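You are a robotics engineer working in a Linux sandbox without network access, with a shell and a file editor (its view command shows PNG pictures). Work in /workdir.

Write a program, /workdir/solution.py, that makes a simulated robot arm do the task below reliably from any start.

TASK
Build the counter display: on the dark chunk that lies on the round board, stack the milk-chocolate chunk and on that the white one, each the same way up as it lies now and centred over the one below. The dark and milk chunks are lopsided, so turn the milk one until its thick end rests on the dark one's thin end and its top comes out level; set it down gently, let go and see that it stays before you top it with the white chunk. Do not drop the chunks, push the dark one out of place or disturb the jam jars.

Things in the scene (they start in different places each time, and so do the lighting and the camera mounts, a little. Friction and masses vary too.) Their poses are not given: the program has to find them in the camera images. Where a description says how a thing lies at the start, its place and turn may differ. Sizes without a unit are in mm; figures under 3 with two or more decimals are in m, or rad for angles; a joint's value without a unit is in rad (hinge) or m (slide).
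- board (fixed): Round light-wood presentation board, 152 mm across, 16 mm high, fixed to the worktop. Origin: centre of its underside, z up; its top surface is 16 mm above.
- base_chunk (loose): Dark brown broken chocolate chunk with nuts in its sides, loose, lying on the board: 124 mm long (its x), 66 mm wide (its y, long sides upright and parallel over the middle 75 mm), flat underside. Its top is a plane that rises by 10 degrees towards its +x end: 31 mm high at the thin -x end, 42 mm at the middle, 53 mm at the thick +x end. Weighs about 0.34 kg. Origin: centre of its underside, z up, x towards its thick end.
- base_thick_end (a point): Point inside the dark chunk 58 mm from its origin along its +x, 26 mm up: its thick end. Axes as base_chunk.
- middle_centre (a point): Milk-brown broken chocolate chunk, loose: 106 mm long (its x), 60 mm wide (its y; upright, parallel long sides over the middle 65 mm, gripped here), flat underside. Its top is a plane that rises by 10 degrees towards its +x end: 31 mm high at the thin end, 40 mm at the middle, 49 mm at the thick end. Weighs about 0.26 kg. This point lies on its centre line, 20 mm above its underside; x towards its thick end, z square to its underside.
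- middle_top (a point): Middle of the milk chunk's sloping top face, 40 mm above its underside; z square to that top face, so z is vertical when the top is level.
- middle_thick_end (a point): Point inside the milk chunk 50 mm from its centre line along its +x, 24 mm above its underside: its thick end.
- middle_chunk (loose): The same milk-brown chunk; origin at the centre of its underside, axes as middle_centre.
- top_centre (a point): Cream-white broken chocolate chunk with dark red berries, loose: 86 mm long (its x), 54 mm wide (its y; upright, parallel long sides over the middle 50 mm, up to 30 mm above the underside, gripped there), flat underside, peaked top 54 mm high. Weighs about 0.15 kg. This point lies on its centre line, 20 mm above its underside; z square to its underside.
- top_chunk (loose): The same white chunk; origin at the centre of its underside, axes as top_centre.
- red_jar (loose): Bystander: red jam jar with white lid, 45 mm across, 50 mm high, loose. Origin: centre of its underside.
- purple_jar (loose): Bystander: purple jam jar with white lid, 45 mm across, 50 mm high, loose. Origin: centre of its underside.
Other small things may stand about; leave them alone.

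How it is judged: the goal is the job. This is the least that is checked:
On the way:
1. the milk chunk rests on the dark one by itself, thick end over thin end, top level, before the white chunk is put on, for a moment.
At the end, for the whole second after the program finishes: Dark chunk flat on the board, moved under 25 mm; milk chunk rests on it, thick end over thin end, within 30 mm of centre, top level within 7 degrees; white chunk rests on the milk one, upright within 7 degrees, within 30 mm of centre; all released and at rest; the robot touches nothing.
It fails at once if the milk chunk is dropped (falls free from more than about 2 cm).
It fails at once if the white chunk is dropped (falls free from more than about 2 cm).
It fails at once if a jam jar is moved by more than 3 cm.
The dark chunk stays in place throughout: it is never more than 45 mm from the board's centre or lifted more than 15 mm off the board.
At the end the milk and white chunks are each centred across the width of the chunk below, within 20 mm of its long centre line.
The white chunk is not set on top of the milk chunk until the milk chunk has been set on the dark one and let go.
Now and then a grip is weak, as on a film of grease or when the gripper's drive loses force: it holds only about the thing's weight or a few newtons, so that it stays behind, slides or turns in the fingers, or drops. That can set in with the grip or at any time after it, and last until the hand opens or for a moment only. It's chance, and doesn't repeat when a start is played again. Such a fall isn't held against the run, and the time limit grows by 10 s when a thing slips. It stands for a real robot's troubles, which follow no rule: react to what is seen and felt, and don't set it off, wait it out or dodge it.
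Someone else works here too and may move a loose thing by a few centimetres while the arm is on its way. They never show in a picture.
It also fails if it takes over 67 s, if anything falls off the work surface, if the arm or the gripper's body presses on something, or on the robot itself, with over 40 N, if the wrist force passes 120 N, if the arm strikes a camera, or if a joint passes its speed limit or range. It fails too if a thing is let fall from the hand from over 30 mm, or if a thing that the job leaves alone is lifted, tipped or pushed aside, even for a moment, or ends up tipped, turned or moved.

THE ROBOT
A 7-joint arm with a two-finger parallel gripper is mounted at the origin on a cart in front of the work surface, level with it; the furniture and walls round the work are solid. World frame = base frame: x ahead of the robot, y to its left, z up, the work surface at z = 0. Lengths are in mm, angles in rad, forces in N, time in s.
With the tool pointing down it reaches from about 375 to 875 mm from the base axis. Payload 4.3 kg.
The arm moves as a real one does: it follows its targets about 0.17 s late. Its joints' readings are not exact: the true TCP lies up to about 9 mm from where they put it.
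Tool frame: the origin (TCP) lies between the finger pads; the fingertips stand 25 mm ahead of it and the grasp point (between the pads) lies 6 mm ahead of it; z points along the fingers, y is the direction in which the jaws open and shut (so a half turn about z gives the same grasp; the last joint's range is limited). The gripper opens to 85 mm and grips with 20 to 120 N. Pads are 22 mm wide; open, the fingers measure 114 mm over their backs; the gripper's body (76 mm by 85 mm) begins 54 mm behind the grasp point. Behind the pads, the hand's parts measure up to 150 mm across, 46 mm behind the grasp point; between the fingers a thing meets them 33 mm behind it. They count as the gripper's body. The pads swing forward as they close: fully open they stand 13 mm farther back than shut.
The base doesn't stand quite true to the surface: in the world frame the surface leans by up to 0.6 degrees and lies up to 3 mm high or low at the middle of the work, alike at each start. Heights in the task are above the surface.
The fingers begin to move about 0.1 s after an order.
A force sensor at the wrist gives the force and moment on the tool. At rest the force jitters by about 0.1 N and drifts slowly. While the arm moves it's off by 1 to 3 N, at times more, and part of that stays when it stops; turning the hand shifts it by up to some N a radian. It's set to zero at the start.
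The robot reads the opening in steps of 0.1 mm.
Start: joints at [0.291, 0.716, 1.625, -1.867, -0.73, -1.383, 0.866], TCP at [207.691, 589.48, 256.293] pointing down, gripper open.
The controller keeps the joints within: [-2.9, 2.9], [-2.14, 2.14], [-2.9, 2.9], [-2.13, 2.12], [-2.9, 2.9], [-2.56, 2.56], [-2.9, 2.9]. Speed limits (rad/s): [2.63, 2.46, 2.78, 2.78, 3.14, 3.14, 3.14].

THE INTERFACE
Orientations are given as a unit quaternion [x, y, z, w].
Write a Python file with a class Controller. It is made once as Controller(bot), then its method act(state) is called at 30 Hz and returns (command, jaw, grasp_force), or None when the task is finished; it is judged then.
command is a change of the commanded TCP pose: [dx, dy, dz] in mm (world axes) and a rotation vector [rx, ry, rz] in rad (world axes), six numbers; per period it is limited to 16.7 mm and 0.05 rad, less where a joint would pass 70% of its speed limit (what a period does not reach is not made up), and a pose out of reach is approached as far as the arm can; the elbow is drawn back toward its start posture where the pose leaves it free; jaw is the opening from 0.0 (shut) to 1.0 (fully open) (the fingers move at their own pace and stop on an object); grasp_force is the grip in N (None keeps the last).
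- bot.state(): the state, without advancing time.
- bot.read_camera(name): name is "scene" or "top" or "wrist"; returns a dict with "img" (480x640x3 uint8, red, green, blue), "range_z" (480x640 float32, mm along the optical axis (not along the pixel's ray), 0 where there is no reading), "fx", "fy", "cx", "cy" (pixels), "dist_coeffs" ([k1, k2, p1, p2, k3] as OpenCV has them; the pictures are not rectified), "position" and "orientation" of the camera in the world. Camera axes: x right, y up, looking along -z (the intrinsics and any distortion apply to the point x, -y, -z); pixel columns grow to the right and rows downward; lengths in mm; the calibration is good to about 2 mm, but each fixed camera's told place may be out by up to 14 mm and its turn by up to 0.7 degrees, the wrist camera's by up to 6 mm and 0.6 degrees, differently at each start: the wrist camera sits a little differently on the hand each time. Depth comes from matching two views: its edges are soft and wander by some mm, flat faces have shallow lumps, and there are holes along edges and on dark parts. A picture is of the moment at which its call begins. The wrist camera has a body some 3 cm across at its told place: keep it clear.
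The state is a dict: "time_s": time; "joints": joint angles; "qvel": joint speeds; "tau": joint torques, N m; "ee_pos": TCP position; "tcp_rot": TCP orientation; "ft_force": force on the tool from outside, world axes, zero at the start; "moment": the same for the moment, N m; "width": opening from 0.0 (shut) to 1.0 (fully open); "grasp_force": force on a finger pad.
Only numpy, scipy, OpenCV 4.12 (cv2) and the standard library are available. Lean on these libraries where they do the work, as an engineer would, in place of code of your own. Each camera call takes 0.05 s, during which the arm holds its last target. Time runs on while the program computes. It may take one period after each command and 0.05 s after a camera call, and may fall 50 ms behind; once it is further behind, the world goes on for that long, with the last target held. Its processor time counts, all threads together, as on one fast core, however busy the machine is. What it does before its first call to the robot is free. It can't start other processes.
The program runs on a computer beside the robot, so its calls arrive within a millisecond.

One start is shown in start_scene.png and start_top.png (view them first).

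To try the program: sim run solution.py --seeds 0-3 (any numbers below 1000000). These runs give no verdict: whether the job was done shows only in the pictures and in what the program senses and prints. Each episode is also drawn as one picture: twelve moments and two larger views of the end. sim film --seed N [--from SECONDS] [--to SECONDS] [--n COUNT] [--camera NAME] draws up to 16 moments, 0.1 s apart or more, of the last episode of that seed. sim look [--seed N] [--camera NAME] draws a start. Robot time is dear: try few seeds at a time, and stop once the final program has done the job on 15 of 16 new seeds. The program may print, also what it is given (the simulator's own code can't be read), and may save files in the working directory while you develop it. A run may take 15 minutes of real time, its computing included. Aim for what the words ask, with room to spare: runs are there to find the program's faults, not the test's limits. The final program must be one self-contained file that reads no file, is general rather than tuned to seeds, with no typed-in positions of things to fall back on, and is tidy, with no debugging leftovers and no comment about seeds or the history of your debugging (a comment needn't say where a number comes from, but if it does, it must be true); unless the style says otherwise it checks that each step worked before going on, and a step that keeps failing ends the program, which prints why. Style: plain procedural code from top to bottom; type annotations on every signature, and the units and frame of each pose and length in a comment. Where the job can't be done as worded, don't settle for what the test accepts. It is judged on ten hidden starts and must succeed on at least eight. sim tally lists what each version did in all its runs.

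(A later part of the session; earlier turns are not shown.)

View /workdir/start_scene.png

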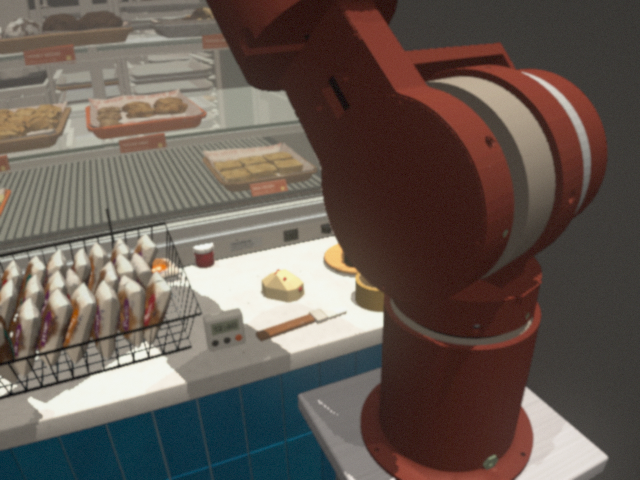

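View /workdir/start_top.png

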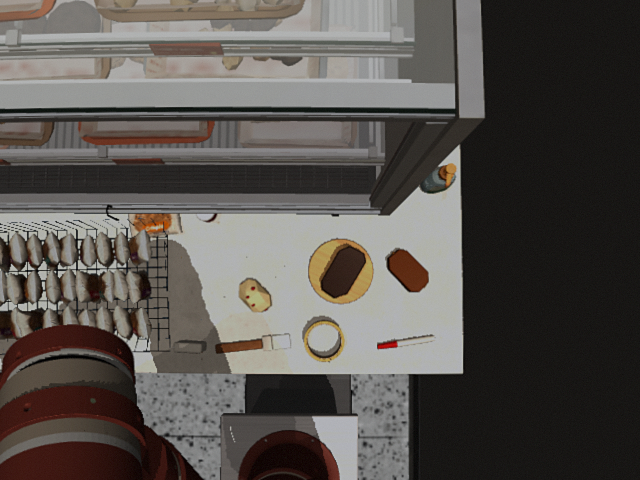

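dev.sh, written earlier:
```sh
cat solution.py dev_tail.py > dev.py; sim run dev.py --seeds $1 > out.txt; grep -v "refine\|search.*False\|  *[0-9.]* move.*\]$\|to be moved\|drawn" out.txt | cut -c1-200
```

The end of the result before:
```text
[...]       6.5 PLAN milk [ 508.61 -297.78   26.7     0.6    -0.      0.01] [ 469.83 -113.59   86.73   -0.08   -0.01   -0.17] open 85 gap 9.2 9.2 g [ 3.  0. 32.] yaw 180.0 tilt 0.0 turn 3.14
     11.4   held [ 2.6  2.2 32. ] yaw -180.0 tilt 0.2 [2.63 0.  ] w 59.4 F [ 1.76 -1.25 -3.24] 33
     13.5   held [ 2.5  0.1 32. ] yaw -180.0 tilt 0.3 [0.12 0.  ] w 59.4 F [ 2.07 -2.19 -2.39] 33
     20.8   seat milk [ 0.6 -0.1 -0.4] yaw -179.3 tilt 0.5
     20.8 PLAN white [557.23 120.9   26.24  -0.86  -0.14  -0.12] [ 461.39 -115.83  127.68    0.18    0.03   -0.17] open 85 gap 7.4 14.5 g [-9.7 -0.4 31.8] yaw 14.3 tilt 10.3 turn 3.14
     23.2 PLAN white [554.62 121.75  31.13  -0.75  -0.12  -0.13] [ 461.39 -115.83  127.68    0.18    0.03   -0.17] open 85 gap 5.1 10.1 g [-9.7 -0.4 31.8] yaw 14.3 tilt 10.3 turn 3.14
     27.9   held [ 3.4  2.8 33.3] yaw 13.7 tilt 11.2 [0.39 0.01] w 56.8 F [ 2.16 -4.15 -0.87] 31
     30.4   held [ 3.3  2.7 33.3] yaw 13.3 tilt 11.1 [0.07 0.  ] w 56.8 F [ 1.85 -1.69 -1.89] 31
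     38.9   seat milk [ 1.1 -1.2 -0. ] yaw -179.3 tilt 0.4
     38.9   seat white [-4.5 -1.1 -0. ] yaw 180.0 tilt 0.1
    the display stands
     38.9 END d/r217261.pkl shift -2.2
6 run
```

```bash
cd /workdir && wc -l solution.py && sed -n 1,420p solution.py
```

```bash
cd /workdir && sed -n 420,820p solution.py
```

```bash
cd /workdir && sed -n 820,1250p solution.py
```

```bash
cd /workdir && cat dev.sh dev_tail.py ed.py; sim tally | tail -30; cat out.txt | cut -c1-220 | head -200
```

```text
1241 solution.py
"""Stack the milk chunk on the dark one and the white chunk on the milk one.

The top camera gives a first map of the counter. Each chunk is then measured with the wrist
camera by fitting its shape to the depth picture. Grasps and routes are chosen for clearance and
joint range, a chunk is lowered until it is felt to touch, and the result is checked by sight.

Conventions: lengths in mm, angles in rad, forces in N, times in s; world frame unless said.
  pose  4x4 matrix; a_in_b takes points from frame a to frame b, a bare name is in the world.
  hand  [x, y, z, yaw, lean_x, lean_y]: the TCP's world position, its turn about the vertical
        (not wrapped, so that it tells which way the wrist is wound), and the world rotation
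        vector by which the tool leans away from straight down.
A chunk's frame has its origin in the middle of its underside, z up, x towards its thick end.
Functions that return Steps are generators that yield one command per control period.
"""
from collections.abc import Generator, Iterator
from dataclasses import dataclass, field
from itertools import product
from typing import Any

import cv2
import numpy as np
from scipy import ndimage
from scipy.optimize import least_squares
from scipy.spatial import ConvexHull
from scipy.spatial.transform import Rotation

Array = np.ndarray
Steps = Generator[Array, None, None]

PERIOD = 1 / 30          # s
LAG_PERIODS = 4          # by which the arm trails its target
ATTEMPTS = 6             # at moving a chunk, over the whole job
BELOW = {"milk": "dark", "white": "milk"}
BOARD_HEIGHT = 16.0      # mm
SLOPE = np.radians(10)   # of the dark and milk chunks' tops

# Arm: each joint's axis and origin (mm) in the frame of the link before it.
JOINT_AXES = np.array([[0, 0, 1], [0, 1, 0], [0, 0, 1], [0, -1, 0], [0, 0, 1], [0, -1, 0],
                       [0, 0, 1]], float)
JOINT_ORIGINS = np.array([[0, 0, 0], [0, 0, 364.65], [0, 110.5, 0], [0, 0, 492.11], [0, -90, 0],
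                          [0, 0, 391.26], [0, -69.2, 0]])
TOOL_LENGTH = 347.86     # mm from the last joint's origin to the TCP
ELBOW_LIMIT = -2.12      # rad, joint 4 fully bent
WRIST_RANGE = 2.75       # rad, the part of joint 7's range that plans may use
DRAWN_IN = np.array([385.0, 235, 280, 0.1, 0, 0])    # hand so near the base that the elbow is up

# Hand.
FULL_OPENING = 85.0      # mm
GRIP_FORCE = 30.0        # N
PINCH_AHEAD = 10.0       # mm from the TCP along the tool's z to the middle of the gripped patch
PINCH_HEIGHT = 22.0      # mm from a chunk's underside to the middle of the gripped patch
BACK_OFF = 62.0          # mm along the tool's z from a grasp to where the fingers clear the chunk
SPARE = 22.0             # mm of opening beyond a chunk's width for leaving it
HOVER = 22.0             # mm between a carried chunk and its seat for the last look
TOUCH_FORCE = 3.0        # N, a chunk has been set down
BUMP_FORCE = 12.0        # N, the hand has met something

# Obstacle map: a grid of heights above the worktop.
CELL = 4.0                                   # mm, also the spacing of the clearance levels
MAP_ORIGIN = np.array([120.0, -520.0])       # mm, world x and y of the first cell
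MAP_SHAPE = (160, 310)
TALL = 160.0                                 # mm; anything higher counts as a wall
LEDGE = 58.0                                 # mm; anything higher beside a wall is part of it
LOW = 8.0                                    # mm; anything lower counts as worktop
FAR = 32.0                                   # mm; clearances are not told apart beyond this


class Failure(Exception):
    """A step did not work; the message says why."""


@dataclass
class Shape:
    """A chunk as a convex solid; lengths in mm, in the chunk's frame."""
    width: float
    height: float
    corners: Array       # (n, 3)
    planes: Array        # (n, 4), outward normal and offset
    top: Array           # (n, 3), points spread over the upper surface
    spheres: Array       # (n, 4), centres and radii along the outline, for clearance


@dataclass
class Shot:
    """One picture with depth, as images of equal size."""
    points: Array        # mm, world frame
    depth: Array         # mm along the optical axis, 0 without a reading
    hsv: Array           # hue in degrees about red; saturation and value relative to the worktop
    valid: Array         # has depth and is not the robot
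    solid: Array         # valid, and not on the ramp that the camera draws across a depth edge
    camera: Array        # pose, looking along +z with y down
    matrix: Array        # intrinsics, px
    distortion: Array


@dataclass
class Plan:
    """How to move one chunk."""
    grasp_in_chunk: Array    # pose of the TCP in the chunk's frame
    opening: float           # mm
    pick: Array              # hand
    place: Array             # hand
    turn: float              # rad, of the chunk about the vertical, relative to the one below
    gap: float               # mm, the hand's least clearance at the pick and at the place
    loose_gap: float         # mm, its least clearance from loose things at the pick


@dataclass
class World:
    """What the program knows and what it has ordered."""
    bot: Any
    state: dict[str, Any]
    rest_joints: Array                                       # rad, the start posture
    opening: float = FULL_OPENING                            # mm, as ordered
    held: str | None = None                                  # the chunk in the fingers
    held_in_tool: Array = field(default_factory=lambda: np.eye(4))
    chunks: dict[str, Array] = field(default_factory=dict)   # poses
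    doubtful: set[str] = field(default_factory=set)          # chunks to be looked at again
    floor: float = 0.0                                       # mm, world z of the worktop nearby
    walls: Array = field(default_factory=lambda: np.zeros(MAP_SHAPE, bool))
    heights: Array = field(default_factory=lambda: np.zeros(MAP_SHAPE))    # mm, without chunks
    wrist_shot: Shot | None = None                           # the latest
    camera_in_tool: Array = field(default_factory=lambda: np.eye(4))
    camera_shift: float = 0.0                                # mm along the tool's y, its correction
    rays: dict[str, Array] = field(default_factory=dict)     # per camera and pixel, at unit depth
    worktop_colour: dict[str, Array] = field(default_factory=dict)         # per camera, RGB


# ---------------------------------------------------------------- poses

def make_pose(position: Any = (0, 0, 0), rotvec: Any = (0, 0, 0)) -> Array:
    """Pose(s) from position (mm) and rotation vector (rad), both in the parent frame."""
    position, rotvec = np.broadcast_arrays(np.asarray(position, float), np.asarray(rotvec, float))
    pose = np.zeros(position.shape[:-1] + (4, 4))
    turn = Rotation.from_rotvec(rotvec.reshape(-1, 3).copy())
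    pose[..., :3, :3] = turn.as_matrix().reshape(position.shape[:-1] + (3, 3))
    pose[..., :3, 3] = position
    pose[..., 3, 3] = 1
    return pose


def transform(pose: Array, points: Array) -> Array:
    """Points (n, 3), mm, from the frame of the pose(s) into the parent frame."""
    return points @ pose[..., :3, :3].swapaxes(-1, -2) + pose[..., None, :3, 3]


def difference(a: Array, b: Array) -> tuple[float, float]:
    """Distance (mm) and angle (rad) between two poses given in the same frame."""
    angle = Rotation.from_matrix(a[:3, :3].T @ b[:3, :3]).magnitude()
    return float(np.linalg.norm(a[:3, 3] - b[:3, 3])), float(angle)


def wrap(angle: Any) -> Any:
    return (angle + np.pi) % (2 * np.pi) - np.pi


def hand_to_pose(hand: Array) -> Array:
    """TCP pose(s) of hand(s)."""
    lean = hand[..., [4, 5, 5]] * [1, 1, 0]
    yaw = hand[..., 3:4] * [0, 0, 1]
    return make_pose(hand[..., :3], lean) @ make_pose(rotvec=yaw) @ np.diag([1, -1, -1, 1])


def pose_to_hand(tcp: Array, near_yaw: Any = None) -> Array:
    """Hand(s) of TCP pose(s), wound as near_yaw (rad) or else within the last joint's range."""
    if near_yaw is None:
        near_yaw = np.arctan2(tcp[..., 1, 3], tcp[..., 0, 3]) + 0.2
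    along = tcp[..., :3, 2]
    angle = np.arccos(np.clip(-along[..., 2], -1, 1))
    lean = np.cross([0, 0, -1], along) / np.sinc(angle / np.pi)[..., None]
    upright = make_pose(rotvec=-lean) @ tcp
    yaw = near_yaw + wrap(np.arctan2(upright[..., 1, 0], upright[..., 0, 0]) - near_yaw)
    return np.concatenate([tcp[..., :3, 3], yaw[..., None], lean[..., :2]], axis=-1)


def tcp_pose(state: dict[str, Any]) -> Array:
    return make_pose(state["ee_pos"], Rotation.from_quat(state["tcp_rot"]).as_rotvec())


def current_hand(w: World) -> Array:
    x, y, _ = w.state["ee_pos"]
    return pose_to_hand(tcp_pose(w.state), np.arctan2(y, x) - w.state["joints"][6] + 0.3)


def shifted(hand: Array, offset: Any) -> Array:
    """Hand(s) moved by an offset (mm, world axes)."""
    moved = hand.copy()
    moved[..., :3] += offset
    return moved


def backed_off(hand: Array) -> Array:
    """Hand(s) drawn back along the fingers, clear of the chunk between them."""
    return shifted(hand, -BACK_OFF * hand_to_pose(hand)[..., :3, 2])


# ---------------------------------------------------------------- the chunks

def make_shape(underside: Array, upper_corners: Array) -> Shape:
    """Shape from the underside's outline (n, 2) and the other corners (n, 3); mm, chunk frame."""
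    corners = np.vstack([np.c_[underside, np.zeros(len(underside))], upper_corners])
    planes = np.unique(ConvexHull(corners).equations.round(4), axis=0)
    roof = planes[planes[:, 2] > 0.4]
    sides = planes[abs(planes[:, 2]) <= 0.4]
    grid = np.array(list(product(np.arange(-60, 61, 5.0), np.arange(-30, 31, 5.0))))
    top = np.c_[grid, (-(grid @ roof[:, :2].T + roof[:, 3]) / roof[:, 2]).min(axis=1)]
    top = top[(top @ sides[:, :3].T + sides[:, 3]).max(axis=1) < -4]
    rim = 0.8 * np.vstack([underside, underside * [0, 1]])
    spheres = np.c_[rim, np.full((len(rim), 2), 8.0)]
    return Shape(np.ptp(corners[:, 1]), corners[:, 2].max(), corners, planes, top, spheres)


def octagon(half_side: float, half_width: float, half_length: float, half_end: float) -> Array:
    """Outline (8, 2) of a chunk's underside; mm, chunk frame."""
    return np.array([(sx * x, sy * y) for sx in (-1, 1) for sy in (-1, 1)
                     for x, y in ((half_side, half_width), (half_length, half_end))])


def sloping_top(middle_height: float, outline: list[tuple[float, float]]) -> Array:
    """Corners (n, 3) of a sloping top with the given outline; mm, chunk frame."""
    return np.array([(x, y, middle_height + x * np.tan(SLOPE)) for x, y in outline])


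# Overall sizes are the task's; the broken corners were measured with the wrist camera.
SHAPES = {
    "dark": make_shape(octagon(37.5, 33, 62, 16), sloping_top(42, [
        (-36, -30.5), (-57, -12), (-39, 31), (-58.5, 17),
        (41, -31.5), (59.5, -18), (37, 32), (58, 16)])),
    "milk": make_shape(octagon(32.5, 30, 53, 15), sloping_top(40, [
        (-30, -27), (-48, -11), (-34, 29), (-47, 18),
        (37, -27.5), (49.5, -16), (32, 29.5), (49, 14)])),
    "white": make_shape(
        np.array([(-20, -27), (-43, -10), (-23, 27), (-41.5, 11.5),
                  (26, -27), (43, -11), (27, 27), (44, 10)]),
        np.array([(-20, -27, 29), (-39, -11, 29), (-22, 27, 29), (-35, 14, 29), (23, -27, 29),
                  (40, -16, 29), (25, 27, 29), (44, 8.5, 29), (4, 17, 54), (2, -15, 50),
                  (-25, -10, 39), (-19, 14, 42), (23, 4, 47), (25, -14, 39)])),
}
# Middle of the top face in the chunk's frame (mm), z square to the face.
TOP_IN_CHUNK = {"dark": make_pose((0, 0, 42), (0, -SLOPE, 0)),
                "milk": make_pose((0, 0, 40), (0, -SLOPE, 0))}


def surface_distance(name: str, pose: Array, points: Array) -> Array:
    """Distance (mm, negative inside) of points (n, 3) from a chunk posed in the same frame."""
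    planes = SHAPES[name].planes @ np.linalg.inv(pose)
    return (planes[:, :3] @ points.T + planes[:, 3:]).max(axis=0)


def seat(w: World, name: str, turn: Any) -> Array:
    """Pose(s) of a chunk centred on the one below and turned (rad) relative to it."""
    below = BELOW[name]
    turned = make_pose(rotvec=np.multiply.outer(turn, [0, 0, 1]))
    return w.chunks[below] @ TOP_IN_CHUNK[below] @ turned


def seat_fault(w: World, name: str) -> str | None:
    """What is wrong with how a chunk, as last seen, lies on the one below; None if nothing."""
    chunk = w.chunks[name]
    in_seat = np.linalg.inv(seat(w, name, 0.0)) @ chunk
    along, across, above = in_seat[:3, 3]        # mm, in the frame of the top face below
    up = (chunk @ TOP_IN_CHUNK.get(name, np.eye(4)))[2, 2]
    if abs(along) > 16 or abs(across) > 11 or abs(above) > 10:
        return f"it is off its seat by ({along:.0f}, {across:.0f}, {above:.0f}) mm"
    if name == "milk" and in_seat[0, 0] > -np.cos(0.35):
        return "its thick end is not over the thin end"
    if up < np.cos(np.radians(5.5)):
        return f"it leans by {np.degrees(np.arccos(up)):.0f} degrees"
    return None


# ---------------------------------------------------------------- the arm

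def link_poses(joints: Array) -> Array:
    """World poses (..., 8, 4, 4) of the seven links and the TCP for joint angles (..., 7)."""
    local = make_pose(JOINT_ORIGINS, joints[..., None] * JOINT_AXES)
    links = [local[..., 0, :, :]]
    for i in range(1, 7):
        links.append(links[-1] @ local[..., i, :, :])
    links.append(links[-1] @ make_pose((0, 0, TOOL_LENGTH), (0, 0, np.pi)))
    return np.stack(links, axis=-3)


def predict_joints(w: World, start: Array, paths: Array, times: Array) -> Array:
    """Joint angles (n, k, 7) along paths of hands (n, k, 6) whose steps take times (n, k), s."""
    joints = np.broadcast_to(start, (len(paths), 7))
    result = []
    for target, seconds in zip(hand_to_pose(paths).swapaxes(0, 1), times.T):
        links = link_poses(joints)
        tcp = links[:, 7]
        axes = np.einsum("nlij,lj->nli", links[:, :7, :3, :3], JOINT_AXES)
        levers = (tcp[:, None, :3, 3] - links[:, :7, :3, 3]) / 1000      # m
        jacobian = np.concatenate([np.cross(axes, levers), axes], axis=2).swapaxes(1, 2)
        turn = Rotation.from_matrix(target[:, :3, :3] @ tcp[:, :3, :3].swapaxes(1, 2))
        error = np.c_[(target[:, :3, 3] - tcp[:, :3, 3]) / 1000, turn.as_rotvec()]
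        gram = jacobian @ jacobian.swapaxes(1, 2) + 1e-5 * np.eye(6)
        inverse = np.linalg.solve(gram, jacobian).swapaxes(1, 2)
        joints = joints + np.einsum("nij,nj->ni", inverse, error)
        # The elbow drifts to its start posture while it has room, and swings aside at its limit.
        free = np.eye(7) - inverse @ jacobian
        drift = np.einsum("nij,nj->ni", free, w.rest_joints - joints)
        room = np.maximum(joints[:, 3] - ELBOW_LIMIT - 0.14, 0)
        share = np.minimum(room / np.maximum(-drift[:, 3], 1e-6), 1) * (1 - np.exp(-seconds))
        joints = joints + share[:, None] * drift
        swing = np.maximum(ELBOW_LIMIT - joints[:, 3:4], 0) / (free[:, 3, 3:4] + 1e-3)
        joints = joints + free[:, 3] * np.minimum(swing, 1.5)
        result.append(joints)
    return np.stack(result, axis=1)


def joints_at(w: World, start_joints: Array, start: Array, goals: Array) -> Array:
    """Joint angles (n, 7) after going from the start hand(s) to goal hands (n, 6) and staying."""
    share = np.array([0.2, 0.4, 0.6, 0.8, 1, 1, 1, 1, 1])[:, None]
    times = np.array([[0.3, 0.3, 0.3, 0.3, 0.6, 1, 1, 1, 0]])
    paths = start[..., None, :] + share * (goals - start)[:, None]
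    return predict_joints(w, start_joints, paths, times)[:, -1]


def posture_cost(joints: Array) -> Array:
    """Cost of joint angles (..., 7) near the end of the wrist's or the elbow's travel."""
    return (400 * np.maximum(abs(joints[..., 6]) - WRIST_RANGE, 0)
            + 1500 * np.maximum(ELBOW_LIMIT - joints[..., 3], 0)
            + 30 * np.maximum(abs(joints[..., 2] - 0.6) - 0.7, 0))


def travel_time(a: Array, b: Array, speed: float) -> Array:
    """Seconds from hand(s) a to hand(s) b at a speed (mm/s) and the matching rate of turn."""
    step = b - a
    return np.maximum(np.linalg.norm(step[..., :3], axis=-1) / speed,
                      np.linalg.norm(step[..., 3:], axis=-1) / min(1.35, speed / 100))


# ---------------------------------------------------------------- seeing

def is_robot(w: World, name: str, points: Array, hsv: Array) -> Array:
    """Mask of the pixels that show the robot, given their world points (mm) and colours."""
    flat = points.reshape(-1, 3)
    if name == "wrist":
        x, y, z = transform(np.linalg.inv(tcp_pose(w.state)), flat).T.reshape(3, *hsv.shape[:2])
        coloured = (hsv[..., 1] > 0.25) & (hsv[..., 2] > 0.12) & (abs(y) < 45)
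        return (z < 32) & (abs(x) < 60) & (abs(y) < 90) & ~coloured
    near = np.zeros(len(flat), bool)
    links = link_poses(w.state["joints"])[:, :3, 3]
    high = flat[:, 2] > TALL
    for a, b in zip(links[1:-1], links[2:]):
        share = np.clip((flat[high] - a) @ (b - a) / ((b - a) @ (b - a)), 0, 1)
        near[high] |= np.linalg.norm(flat[high] - a - share[:, None] * (b - a), axis=1) < 150
    return cv2.dilate(near.reshape(hsv.shape[:2]).astype(np.uint8), np.ones((21, 21))) > 0


def take_shot(w: World, name: str) -> Shot:
    """Read a camera; the arm should be at rest."""
    raw = w.bot.read_camera(name)
    step = 2 if name == "wrist" else 1
    matrix = np.array([[raw["fx"], 0, raw["cx"]], [0, raw["fy"], raw["cy"]], [0, 0, step]]) / step
    distortion = np.array(raw["dist_coeffs"], float)
    depth = cv2.medianBlur(raw["range_z"], 5)[::step, ::step].copy()
    rgb = cv2.blur(raw["img"], (3, 3))[::step, ::step].astype(np.float32)
    if name not in w.rays:
        pixels = np.indices(depth.shape, np.float32)[::-1].reshape(2, -1).T
        plane = cv2.undistortPoints(pixels[:, None].copy(), matrix, distortion)[:, 0]
        w.rays[name] = np.c_[plane, np.ones(len(plane))]
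    camera = make_pose(raw["position"], Rotation.from_quat(raw["orientation"]).as_rotvec())
    camera = camera @ np.diag([1, -1, -1, 1])
    if name == "wrist":
        tcp = tcp_pose(w.state)
        camera[:3, 3] += w.camera_shift * tcp[:3, 1]
        w.camera_in_tool = np.linalg.inv(tcp) @ camera
    points = transform(camera, w.rays[name] * depth.reshape(-1, 1)).reshape(*depth.shape, 3)

    on_worktop = (depth > 0) & (abs(points[..., 2] - w.floor) < 14)
    if name not in w.worktop_colour or on_worktop.mean() > 0.3:
        samples = rgb[on_worktop][::7]
        greyish = np.ptp(samples, axis=1) < 0.3 * samples.max(axis=1)
        if greyish.any():
            w.worktop_colour[name] = np.median(samples[greyish], axis=0)
    hsv = cv2.cvtColor(rgb / w.worktop_colour.get(name, 200.0), cv2.COLOR_RGB2HSV)
    hsv[..., 0] = (hsv[..., 0] + 180) % 360 - 180

    valid = (depth > 0) & ~is_robot(w, name, points, hsv)
    gradient = np.hypot(cv2.Sobel(depth, cv2.CV_32F, 1, 0), cv2.Sobel(depth, cv2.CV_32F, 0, 1)) / 8
    solid = valid & (gradient * matrix[0, 0] < 2.6 * depth)
    shot = Shot(points, depth, hsv, valid, solid, camera, matrix, distortion)
    if name == "wrist":
        w.wrist_shot = shot
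    return shot


def project(shot: Shot, points: Array) -> Array:
    """Pixels (n, 2), column and row, of points (n, 3) given in mm in the camera's frame."""
    return cv2.projectPoints(points, np.zeros(3), np.zeros(3), shot.matrix, shot.distortion)[0][:, 0]


def worktop_plane(shot: Shot) -> Array | None:
    """[a, b, c] with z = a x + b y + c (mm, world) for the worktop; None if little of it shows."""
    points = shot.points[shot.solid & (abs(shot.points[..., 2]) < 40) & (shot.hsv[..., 1] < 0.25)]
    if len(points) < 4000:
        return None
    points = points[::len(points) // 1500]
    design = np.c_[points[:, :2], np.ones(len(points))]
    start = np.array([0, 0, np.median(points[:, 2])])
    return least_squares(lambda plane: design @ plane - points[:, 2], start, lambda _: design,
                         loss="cauchy", f_scale=2, x_scale="jac").x


def has_colour(hsv: Array, name: str) -> Array:
    """Mask of the colours that the chunk may show, glare and shade included."""
    hue, saturation, value = np.moveaxis(hsv, -1, 0)
    if name == "white":
        return (hue > 30) & (hue < 75) & (saturation > 0.13) & (saturation < 0.6)
    brown = (hue > -25) & (hue < 28) & (saturation > 0.13)
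    return brown | (value < 0.25) if name == "dark" else brown


def chunk_pixels(w: World, shot: Shot, name: str) -> Array:
    """Mask of the pixels whose colour and place allow them to show the chunk."""
    mask = has_colour(shot.hsv, name)
    height = shot.points[..., 2] - w.floor
    lowest = 14 + BOARD_HEIGHT if name == "dark" else 6 + BOARD_HEIGHT
    mask &= shot.solid & (height > lowest) & (height < (400 if name == w.held else 170))
```

```text
    mask &= shot.solid & (height > lowest) & (height < (400 if name == w.held else 170))
    for other, pose in w.chunks.items():
        if other != name and (other == w.held or other in ("dark", BELOW.get(name))):
            mask[mask] = surface_distance(other, pose, shot.points[mask]) > 6
    return mask


def fit_shape(name: str, points: Array, start: Array, stiffness: Array) -> Array:
    """Pose of the chunk that fits world points (n, 3); stiffness (6,) ties it to the start."""
    points = points[np.linspace(0, len(points) - 1, min(len(points), 500)).astype(int)]

    def moved(change: Array) -> Array:
        """Change: mm, and rad / 50, along and about the axes of the start pose."""
        step = np.eye(4)
        step[:3, :3] = cv2.Rodrigues(change[3:] / 50)[0]
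        step[:3, 3] = change[:3]
        return start @ step

    def residuals(change: Array) -> Array:
        misfit = np.arcsinh(surface_distance(name, moved(change), points) / 1.5)
        return np.r_[misfit / np.sqrt(len(points)), stiffness * change]

    return moved(least_squares(residuals, np.zeros(6), ftol=1e-3, xtol=1e-3, x_scale=10.0,
                               max_nfev=25).x)


# Stiffness of a fit, along and about the chunk's axes, by what is known of the chunk.
KEEP_TILT = np.array([0.01, 0.01, 0.01, 0.3, 0.3, 0.01])
KEEP_FLAT = np.array([0.002, 0.002, 0.1, 1.0, 1.0, 0.002])
CLAMPED = np.array([0.01, 0.01, 0.01, 1.0, 0.02, 1.0])
KEEP_TURN = np.array([0.025, 0.025, 0.025, 1.0, 1.0, 0.5])
FREE = np.full(6, 0.004)


def agreement(shot: Shot, mask: Array, name: str, pose: Array) -> float:
    """Share of the posed chunk's top that the picture confirms, less what it refutes."""
    top = transform(np.linalg.inv(shot.camera) @ pose, SHAPES[name].top)     # mm, camera frame
    column, row = project(shot, top).round().astype(int).T
    inside = (row >= 0) & (row < mask.shape[0]) & (column >= 0) & (column < mask.shape[1])
    pixel = row[inside], column[inside]
    beyond = shot.depth[pixel] - top[inside, 2]
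    tolerance = 3 + 0.004 * top[inside, 2]
    confirmed = mask[pixel] * np.maximum(1 - (beyond / tolerance) ** 2, 0)
    seen_through = beyond > np.where(has_colour(shot.hsv[pixel], name), 15, 5) + tolerance
    sticks_out = mask[pixel] & (beyond < -tolerance) & (beyond > -25) & (name != "dark")
    refuted = shot.solid[pixel] & (seen_through | sticks_out)
    return float(confirmed.sum() - 3 * refuted.sum()) / len(top)


def refine(w: World, shot: Shot, name: str, guess: Array, stiffness: Array) -> tuple[Array, float]:
    """Pose and agreement of a chunk that lies within about a centimetre of the guessed pose."""
    mask = chunk_pixels(w, shot, name)
    points = shot.points[mask]
    pose = guess
    for reach in (16, 7):    # mm
        near = points[abs(surface_distance(name, pose, points)) < reach]
        if len(near) < 30:
            return guess, 0.0
        pose = fit_shape(name, near, pose, stiffness)
    return pose, agreement(shot, mask, name, pose)


def search(w: World, shot: Shot, name: str, tilted: bool = False) -> tuple[Array, float]:
    """Best pose and agreement of a chunk anywhere in the picture, lying flat unless tilted."""
    mask = chunk_pixels(w, shot, name)
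    closed = cv2.morphologyEx(mask.astype(np.uint8), cv2.MORPH_CLOSE, np.ones((3, 3)))
    _, labels, stats, _ = cv2.connectedComponentsWithStats(closed)
    shape = SHAPES[name]
    best = np.eye(4), 0.0
    for label in np.argsort(-stats[1:, cv2.CC_STAT_AREA])[:6] + 1:
        blob = mask & (labels == label)
        area = ((shot.depth[blob] / shot.matrix[0, 0]) ** 2).sum()       # mm^2
        if not 120 < area < 13000:
            continue
        points = shot.points[blob]
        origin = np.median(points, axis=0) - [0, 0, np.median(shape.top[:, 2])]
        if not tilted:
            origin[2] = w.floor + (BOARD_HEIGHT if name == "dark" else 0)
        axis = np.linalg.eigh(np.cov(points[:, :2].T))[1][:, 1]
        for turn in (0, np.pi, np.pi / 2, -np.pi / 2):
            yaw = np.arctan2(axis[1], axis[0]) + turn
            pose = fit_shape(name, points, make_pose(origin, (0, 0, yaw)),
                             FREE if tilted else KEEP_FLAT)
            explained = np.mean(abs(surface_distance(name, pose, points)) < 6)
            score = agreement(shot, mask, name, pose) - max(0.9 - explained, 0)
            if score > best[1]:
                best = pose, score
            if best[1] > 0.7 and turn != 0:
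                return best
    return best


def measure(w: World, shot: Shot, name: str, afresh: bool = False) -> bool:
    """Update the pose of a chunk that is not in the hand; False if it is not seen upright."""
    guess = w.chunks[name]
    flat = name == "dark" or (guess[2, 3] - w.floor < 10 and guess[2, 2] > 0.998)
    pose, score = refine(w, shot, name, guess, KEEP_TILT if flat else FREE)
    for tilted in (False,) if name == "dark" else (False, True):
        if score < 0.3 or (afresh and not tilted):
            other, other_score = search(w, shot, name, tilted)
            if other_score > score + 0.12 * tilted and other[2, 2] > 0.85:
                pose, score = other, other_score
    if score < (0.08 if name == "white" else 0.3) or pose[2, 2] < 0.85:
        return False
    w.chunks[name] = pose
    return True


# ---------------------------------------------------------------- the obstacle map

def highest_per_cell(points: Array) -> Array:
    """Map of the greatest z of points (n, 3), mm, world x and y; -inf where there is none."""
    cells = ((points[:, :2] - MAP_ORIGIN) / CELL).round().astype(int)
    inside = ((cells >= 0) & (cells < MAP_SHAPE)).all(axis=1)
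    heights = np.full(MAP_SHAPE, -np.inf)
    np.maximum.at(heights, tuple(cells[inside].T), points[inside, 2])
    return heights


def footprint(name: str, pose: Array, margin: float) -> Array:
    """Map of the cells under a posed chunk or within a margin (mm) of it."""
    cells = (transform(pose, SHAPES[name].corners)[:, :2] - MAP_ORIGIN) / CELL
    outside = np.ones(MAP_SHAPE, np.uint8)
    cv2.fillConvexPoly(outside, cv2.convexHull(cells[:, ::-1].round().astype(np.int32)), 0)
    return cv2.distanceTransform(outside, cv2.DIST_L2, 5) * CELL <= margin


def update_map(w: World, points: Array, margin: float) -> None:
    """Enter points (n, 3), mm, z above the worktop, but none within a margin of a chunk."""
    raised = points[:, 2] > LOW
    for name, pose in w.chunks.items():
        lowered = make_pose((0, 0, -w.floor)) @ pose
        own = surface_distance(name, lowered, points[raised]) < margin
        points[np.flatnonzero(raised)[own], 2] = 0
    seen = highest_per_cell(points)
    w.heights = np.where(np.isfinite(seen), seen, w.heights)


def map_from_above(w: World, shot: Shot, shift: Array) -> None:
    """Start the map afresh from the levelled top camera, moved by shift (mm, world axes)."""
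    points = shot.points[shot.valid] + shift - [0, 0, w.floor]
    upright = highest_per_cell(points[points[:, 2] < 550]) > TALL + 40
    faces = cv2.morphologyEx(upright.astype(np.uint8), cv2.MORPH_CLOSE, np.ones((5, 5)))
    _, labels, stats, _ = cv2.connectedComponentsWithStats(faces)
    w.walls = (faces > 0) & (stats[labels, cv2.CC_STAT_AREA] > 30)
    w.heights = np.zeros(MAP_SHAPE)
    update_map(w, shot.points[shot.solid & (shot.points[..., 2] < TALL + w.floor)] + shift
               - [0, 0, w.floor], 12)


def clearance_field(w: World, ignore: tuple[str | None, ...], furniture: bool = True) -> Array:
    """Distance (mm, negative inside) to the obstacles, by level above the worktop and cell.

    The chunks named in ignore are left out, and so are the walls and their ledges unless furniture.
    """
    if furniture:
        # What lies beyond a wall, seen from the robot, is taken to be solid too.
        heights = np.where(np.logical_or.accumulate(w.walls, axis=0), 2 * TALL, w.heights)
    else:
        near_wall = cv2.dilate(w.walls.astype(np.uint8), np.ones((15, 15))) > 0
        heights = np.where(near_wall & (w.heights > LEDGE), 0, w.heights)
    heights = ndimage.grey_closing(heights, size=3)
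    for name, pose in w.chunks.items():
        if name not in ignore:
            top = transform(pose, SHAPES[name].corners)[:, 2].max() - w.floor
            heights = np.where(footprint(name, pose, 0), np.maximum(heights, top), heights)
    levels = []
    for level in np.arange(0, TALL + FAR + CELL, CELL):
        free = (heights <= np.clip(level, LOW, TALL + FAR)).astype(np.uint8)
        levels.append(CELL * (cv2.distanceTransform(free, cv2.DIST_L2, 5)
                              - cv2.distanceTransform(1 - free, cv2.DIST_L2, 5)))
    sideways = np.minimum(levels, 200)
    distance = sideways.copy()
    for drop in range(1, int(FAR / CELL) + 4):
        slant = np.sqrt(np.maximum(sideways[:-drop], 0) ** 2 + np.float32((drop - 0.5) * CELL) ** 2)
        np.minimum(distance[drop:], slant, out=distance[drop:])
    return np.concatenate([distance, sideways[-1:]])


def hand_spheres(opening: float) -> Array:
    """Spheres (n, 4) that cover the fingers, gripper, camera and flange; mm, tool frame."""
    jaw = opening / 2
    paired = [(5, jaw + 7, 10, 8), (5, jaw + 7, -4, 8), (6, jaw + 15, -20, 12),
              (6, 48 + jaw / 3, -40, 13), (6, 35 + jaw / 3, -62, 13), (20, 24, -66, 18)]
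    spheres = [(sx * x, sy * y, z, r) for x, y, z, r in paired for sx in (-1, 1) for sy in (-1, 1)]
    spheres += [(0, 0, -95, 42), (0, 0, -135, 42), (67, 25, -117, 22)]
    return np.array(spheres + [(0, 0, z, 36) for z in (-180, -230, -280)], float)


# Spheres over the arm's bulky parts, by link index; mm, in that link's frame.
ARM_SPHERES = {
    3: np.array([(0, -45, 0, 108), (0, 45, 0, 108), (0, -85, 130, 68), (0, -85, 240, 68)], float),
    5: np.array([(0, y, 0, 58) for y in (-50, -15, 20, 60)], float),
}


def clearance(w: World, distance: Array, poses: Array, spheres: Array) -> Array:
    """Least gap (mm) between the obstacles and spheres (n, 4) carried by each of the poses."""
    centres = transform(poses, spheres[:, :3])
    index = (centres - [*MAP_ORIGIN, w.floor])[..., [2, 0, 1]] / CELL
    gaps = ndimage.map_coordinates(distance, np.moveaxis(index, -1, 0), order=1, mode="nearest")
    return np.minimum((gaps - spheres[:, 3]).min(axis=-1), FAR)


def arm_clearance(w: World, distance: Array, joints: Array) -> Array:
    """Gap (mm) between the obstacles and the elbow, forearm and wrist at joint angles (..., 7)."""
    links = link_poses(joints)
    elbow, wrist = (clearance(w, distance, links[..., i, :, :], spheres)
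                    for i, spheres in ARM_SPHERES.items())
    return np.minimum(np.where(elbow < FAR, 2 * elbow - FAR, FAR), wrist)


def clearance_cost(gap: Array, wanted: float = 16.0) -> Array:
    """Cost of a gap (mm) narrower than wanted (mm), growing fast as it closes."""
    return np.maximum(wanted - gap, 0) + 5 * np.maximum(5 - gap, 0)


# ---------------------------------------------------------------- planning

def plan_view(w: World, name: str, near_yaw: float) -> Array:
    """Hand from which the wrist camera sees the chunk past the fingers, wound near a yaw."""
    chunk = w.chunks[name]
    here = current_hand(w)
    views = np.array([(*(chunk[:3, 3] + (dx, dy, dz)), yaw, 0, 0) for dx, dy, dz, yaw in product(
        (-160, -110, -60, -20, 30), (-90, -45, 0, 45, 90), (170, 220),
        np.arange(-3.0, 3.1, 0.4))])
    cameras = hand_to_pose(views) @ w.camera_in_tool
    corners = transform(np.linalg.inv(cameras) @ chunk, SHAPES[name].corners)    # mm, camera frame
    right, down = np.moveaxis(corners[..., :2] / corners[..., 2:], -1, 0)        # tangents
    hidden = np.maximum.reduce([abs(right) - 0.7, -down - 0.55, down - 0.12]).max(axis=1)
    sight = cameras[:, :3, 3] - chunk[:3, 3]
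    slant = np.linalg.norm(sight[:, :2], axis=1) / sight[:, 2]
    distance = clearance_field(w, ())
    gap = clearance(w, distance, hand_to_pose(views), hand_spheres(FULL_OPENING))
    cost = (200 * np.maximum(hidden, 0) + 25 * slant + 0.03 * sight[:, 2]
            + clearance_cost(gap, 25) + 6 * travel_time(here, views, 300)
            + 4.5 * abs(views[:, 3] - near_yaw))
    best = np.argsort(cost)[:150]
    joints = joints_at(w, w.state["joints"], here, views[best])
    cost = cost[best] + posture_cost(joints) + clearance_cost(arm_clearance(w, distance, joints), 25)
    return views[best[np.argmin(cost)]]


def grasp_options(name: str) -> tuple[Array, Array, Array]:
    """TCP poses in the chunk's frame (mm), the openings (mm) to come in with, and their costs."""
    shape = SHAPES[name]
    if name == "white":
        slides, leans = (-24, -16, -8, 0, 8, 16, 24), (-0.5, -0.35, -0.18, 0, 0.18, 0.35, 0.5)
        skews = (-0.5, -0.25, 0, 0.25, 0.5)
    else:
        slides, leans = (-20, -9, 3, 15, 25), (-0.45, -0.3, -0.17, -0.08, 0, 0.08, 0.17, 0.3, 0.45)
        skews = (0,)
    slide, lean, skew, side, spare = np.array(list(product(
        slides, leans, skews, (0, np.pi), (11, 18, 30)))).T
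    span = np.ptp(np.c_[-np.sin(skew), np.cos(skew)] @ shape.corners[:, :2].T, axis=1)
    opening = np.minimum(span + spare, FULL_OPENING)
    grasps = (make_pose(np.outer(slide, [1, 0, 0]) + [0, 0, PINCH_HEIGHT], np.outer(skew + side, [0, 0, 1]))
              @ make_pose(rotvec=np.outer(lean, [0, 1, 0]))
              @ make_pose((0, 0, PINCH_AHEAD), (np.pi, 0, 0)))
    knuckles = transform(grasps, np.array([(x, 0, -27.0) for x in (-19, 0, 19)]))
    headroom = surface_distance(name, np.eye(4), knuckles.reshape(-1, 3)).reshape(-1, 3).min(axis=1)
    cost = (0.03 * (slide - np.median(slides)) ** 2 + 12 * abs(lean) + 50 * abs(skew)
            + 0.06 * np.maximum(24 - (opening - span), 0) ** 2 + 4 * np.maximum(3 - headroom, 0))
    return grasps, opening, cost


def plan_transfer(w: World, name: str) -> Plan:
    """Choose the grasp that suits both where the chunk lies and where it is to go."""
    distance = clearance_field(w, (name, BELOW[name]))
    loose = clearance_field(w, (name,) if seat_fault(w, name) else (name, BELOW[name]), False)
    grasps, openings, cost = grasp_options(name)
    picks = pose_to_hand(w.chunks[name] @ grasps)
    pick_gap, loose_gap = np.zeros((2, len(picks)))
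    for opening in np.unique(openings):
        same = openings == opening
        ends = hand_to_pose(np.stack([picks[same], backed_off(picks[same])]))
        pick_gap[same] = clearance(w, distance, ends, hand_spheres(opening)).min(axis=0)
        loose_gap[same] = clearance(w, loose, ends, hand_spheres(opening)).min(axis=0)
    cost += clearance_cost(pick_gap) + clearance_cost(loose_gap, 10) + 20 * np.maximum(-loose_gap, 0)
    keep = np.argsort(cost)[:200]
    here = current_hand(w)
    pick_joints = joints_at(w, w.state["joints"], here, picks[keep])
    arm_gap = arm_clearance(w, distance, pick_joints)
    cost = (cost[keep] + 2 * clearance_cost(arm_gap) + posture_cost(pick_joints)
            + 1.5 * travel_time(here, picks[keep], 300))

    # The milk chunk has one way to lie; the white one may be turned, though in line looks best.
    turns = np.array([np.pi]) if name == "milk" else np.arange(12) * np.pi / 6
    i, j = np.array(list(product(np.argsort(cost)[:240 // len(turns)], range(len(turns))))).T
    places = pose_to_hand(seat(w, name, turns[j]) @ grasps[keep[i]])
    place_joints = joints_at(w, pick_joints[i], picks[keep[i]], places)
    ends = hand_to_pose(np.stack([places, backed_off(places)]))
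    place_gap = clearance(w, distance, ends, hand_spheres(SHAPES[name].width + SPARE)).min(axis=0)
    cost = (cost[i] + clearance_cost(place_gap) + posture_cost(place_joints)
            + 2 * clearance_cost(arm_clearance(w, distance, place_joints))
            + 8 * np.linalg.norm(places[:, 4:], axis=1) + 14 * abs(np.sin(turns[j]))
            + 1.5 * travel_time(picks[keep[i]], places, 300))
    best = np.argmin(cost)
    option = keep[i[best]]
    return Plan(grasps[option], openings[option], picks[option], places[best], turns[j[best]],
                min(pick_gap[option], place_gap[best]), loose_gap[option])


def plan_route(w: World, goal: Array, speed: float) -> tuple[Array, Array]:
    """Hands (k, 6) along a clear, low arc to the goal, and the seconds (k - 1,) between them."""
    start = current_hand(w)
    u = np.linspace(0, 1, 21)[:, None]
    bulges = np.array([(-back, 0, up, 0, 0, 0) for back, up in product(
        (-90, -40, 0, 40, 90, 140), (0, 25, 55, 90, 140))])
    eased = u * u * (3 - 2 * u)
    paths = start + eased * (goal - start) + (1 - abs(2 * u - 1) ** 3) * bulges[:, None]
    times = travel_time(paths[:, :-1], paths[:, 1:], speed)
    joints = predict_joints(w, w.state["joints"], paths, np.pad(times, ((0, 0), (1, 0))))
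    spheres = hand_spheres(w.opening if w.held is None else SHAPES[w.held].width)
    if w.held:
        load = SHAPES[w.held].spheres
        spheres = np.vstack([spheres, np.c_[transform(w.held_in_tool, load[:, :3]), load[:, 3]]])
    distance = clearance_field(w, (w.held,))
    gap = np.minimum(clearance(w, distance, hand_to_pose(paths), spheres),
                     arm_clearance(w, distance, joints))
    times = np.maximum(times, abs(np.diff(joints, axis=1)).max(axis=2) / 1.5)
    crowding = clearance_cost(gap, 20)[:, 1:-1] + posture_cost(joints)[:, 1:-1]
    best = np.argmin(crowding.sum(axis=1) / 2 + 3 * posture_cost(joints[:, -1])
                     + 10 * times.sum(axis=1) + 0.03 * bulges[:, 2])
    return paths[best], times[best]


# ---------------------------------------------------------------- moving

def wait(seconds: float) -> Steps:
    for _ in range(round(seconds / PERIOD)):
        yield np.zeros(6)


def settle(w: World, joint_speed: float) -> Steps:
    """Hold for at least a period, until no joint moves faster than joint_speed (rad/s)."""
    for _ in range(15):
        yield np.zeros(6)
        if abs(w.state["qvel"]).max() < joint_speed:
            return


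def is_still(w: World) -> bool:
    return abs(w.state["qvel"]).max() < 0.004


def command_between(a: Array, b: Array) -> Array:
    """Command (mm and rad, world axes) that takes the TCP's target from pose a to pose b."""
    return np.r_[b[:3, 3] - a[:3, 3], Rotation.from_matrix(b[:3, :3] @ a[:3, :3].T).as_rotvec()]


def has_grip(w: World, name: str) -> bool:
    """Whether the fingers stand about as far apart as the chunk is wide."""
    return -6 < w.state["width"] * FULL_OPENING - SHAPES[name].width < 16


def follow(w: World, path: Array, times: Array, force_limit: float,
           ramp: float) -> Generator[Array, None, bool]:
    """Move through hands (k, 6), easing in and out over ramp (s); True if stopped by a force."""
    knots = np.r_[0, np.cumsum(times)]
    pace = np.convolve(np.ones(int(knots[-1] / PERIOD) + 1), np.ones(round(ramp / PERIOD)))
    clock = np.r_[0, np.cumsum(pace)] / pace.sum() * knots[-1]
    poses = hand_to_pose(np.stack([np.interp(clock, knots, part) for part in path.T], axis=1))
    poses = np.concatenate([poses, poses[[-1] * LAG_PERIODS]])
    unloaded = w.state["ft_force"]
    if np.linalg.norm(unloaded) > 7:    # the hand starts out pressing on something
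        force_limit, unloaded = force_limit + np.linalg.norm(unloaded), np.zeros(3)
    for last, target in zip(poses, poses[1:]):
        yield command_between(last, target)
        if np.linalg.norm(w.state["ft_force"] - unloaded) > force_limit:
            # The target runs ahead of the arm: bring it back so that the arm does not press on.
            back = command_between(target, tcp_pose(w.state))
            periods = int(max(np.linalg.norm(back[:3]) / 15, np.linalg.norm(back[3:]) / 0.045)) + 1
            for _ in range(periods):
                yield back / periods
            yield from wait(LAG_PERIODS * PERIOD)
            return True
        if w.held and not has_grip(w, w.held):
            yield from wait(LAG_PERIODS * PERIOD)
            raise Failure(f"the {w.held} chunk slipped out of the fingers")
    yield from settle(w, 0.04)
    return False


def slide_to(w: World, goal: Array, speed: float,
             force_limit: float) -> Generator[Array, None, bool]:
    """Move straight to a hand at a speed (mm/s); True if stopped by a force (N)."""
    yield from settle(w, 0.01)
    path = np.stack([current_hand(w), goal])
    times = np.array([travel_time(*path, speed) + 1e-3])
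    return (yield from follow(w, path, times, force_limit, min(0.1 + speed / 700, 0.37)))


def move_to(w: World, goal: Array, speed: float = 120) -> Steps:
    """Move straight to a hand at a speed (mm/s), and check the arrival."""
    for _ in range(3):
        if (yield from slide_to(w, goal, speed, BUMP_FORCE)):
            raise Failure("the hand met something on its way")
        miss, twist = difference(tcp_pose(w.state), hand_to_pose(goal))
        if miss < 5 and twist < 0.03:
            return
```

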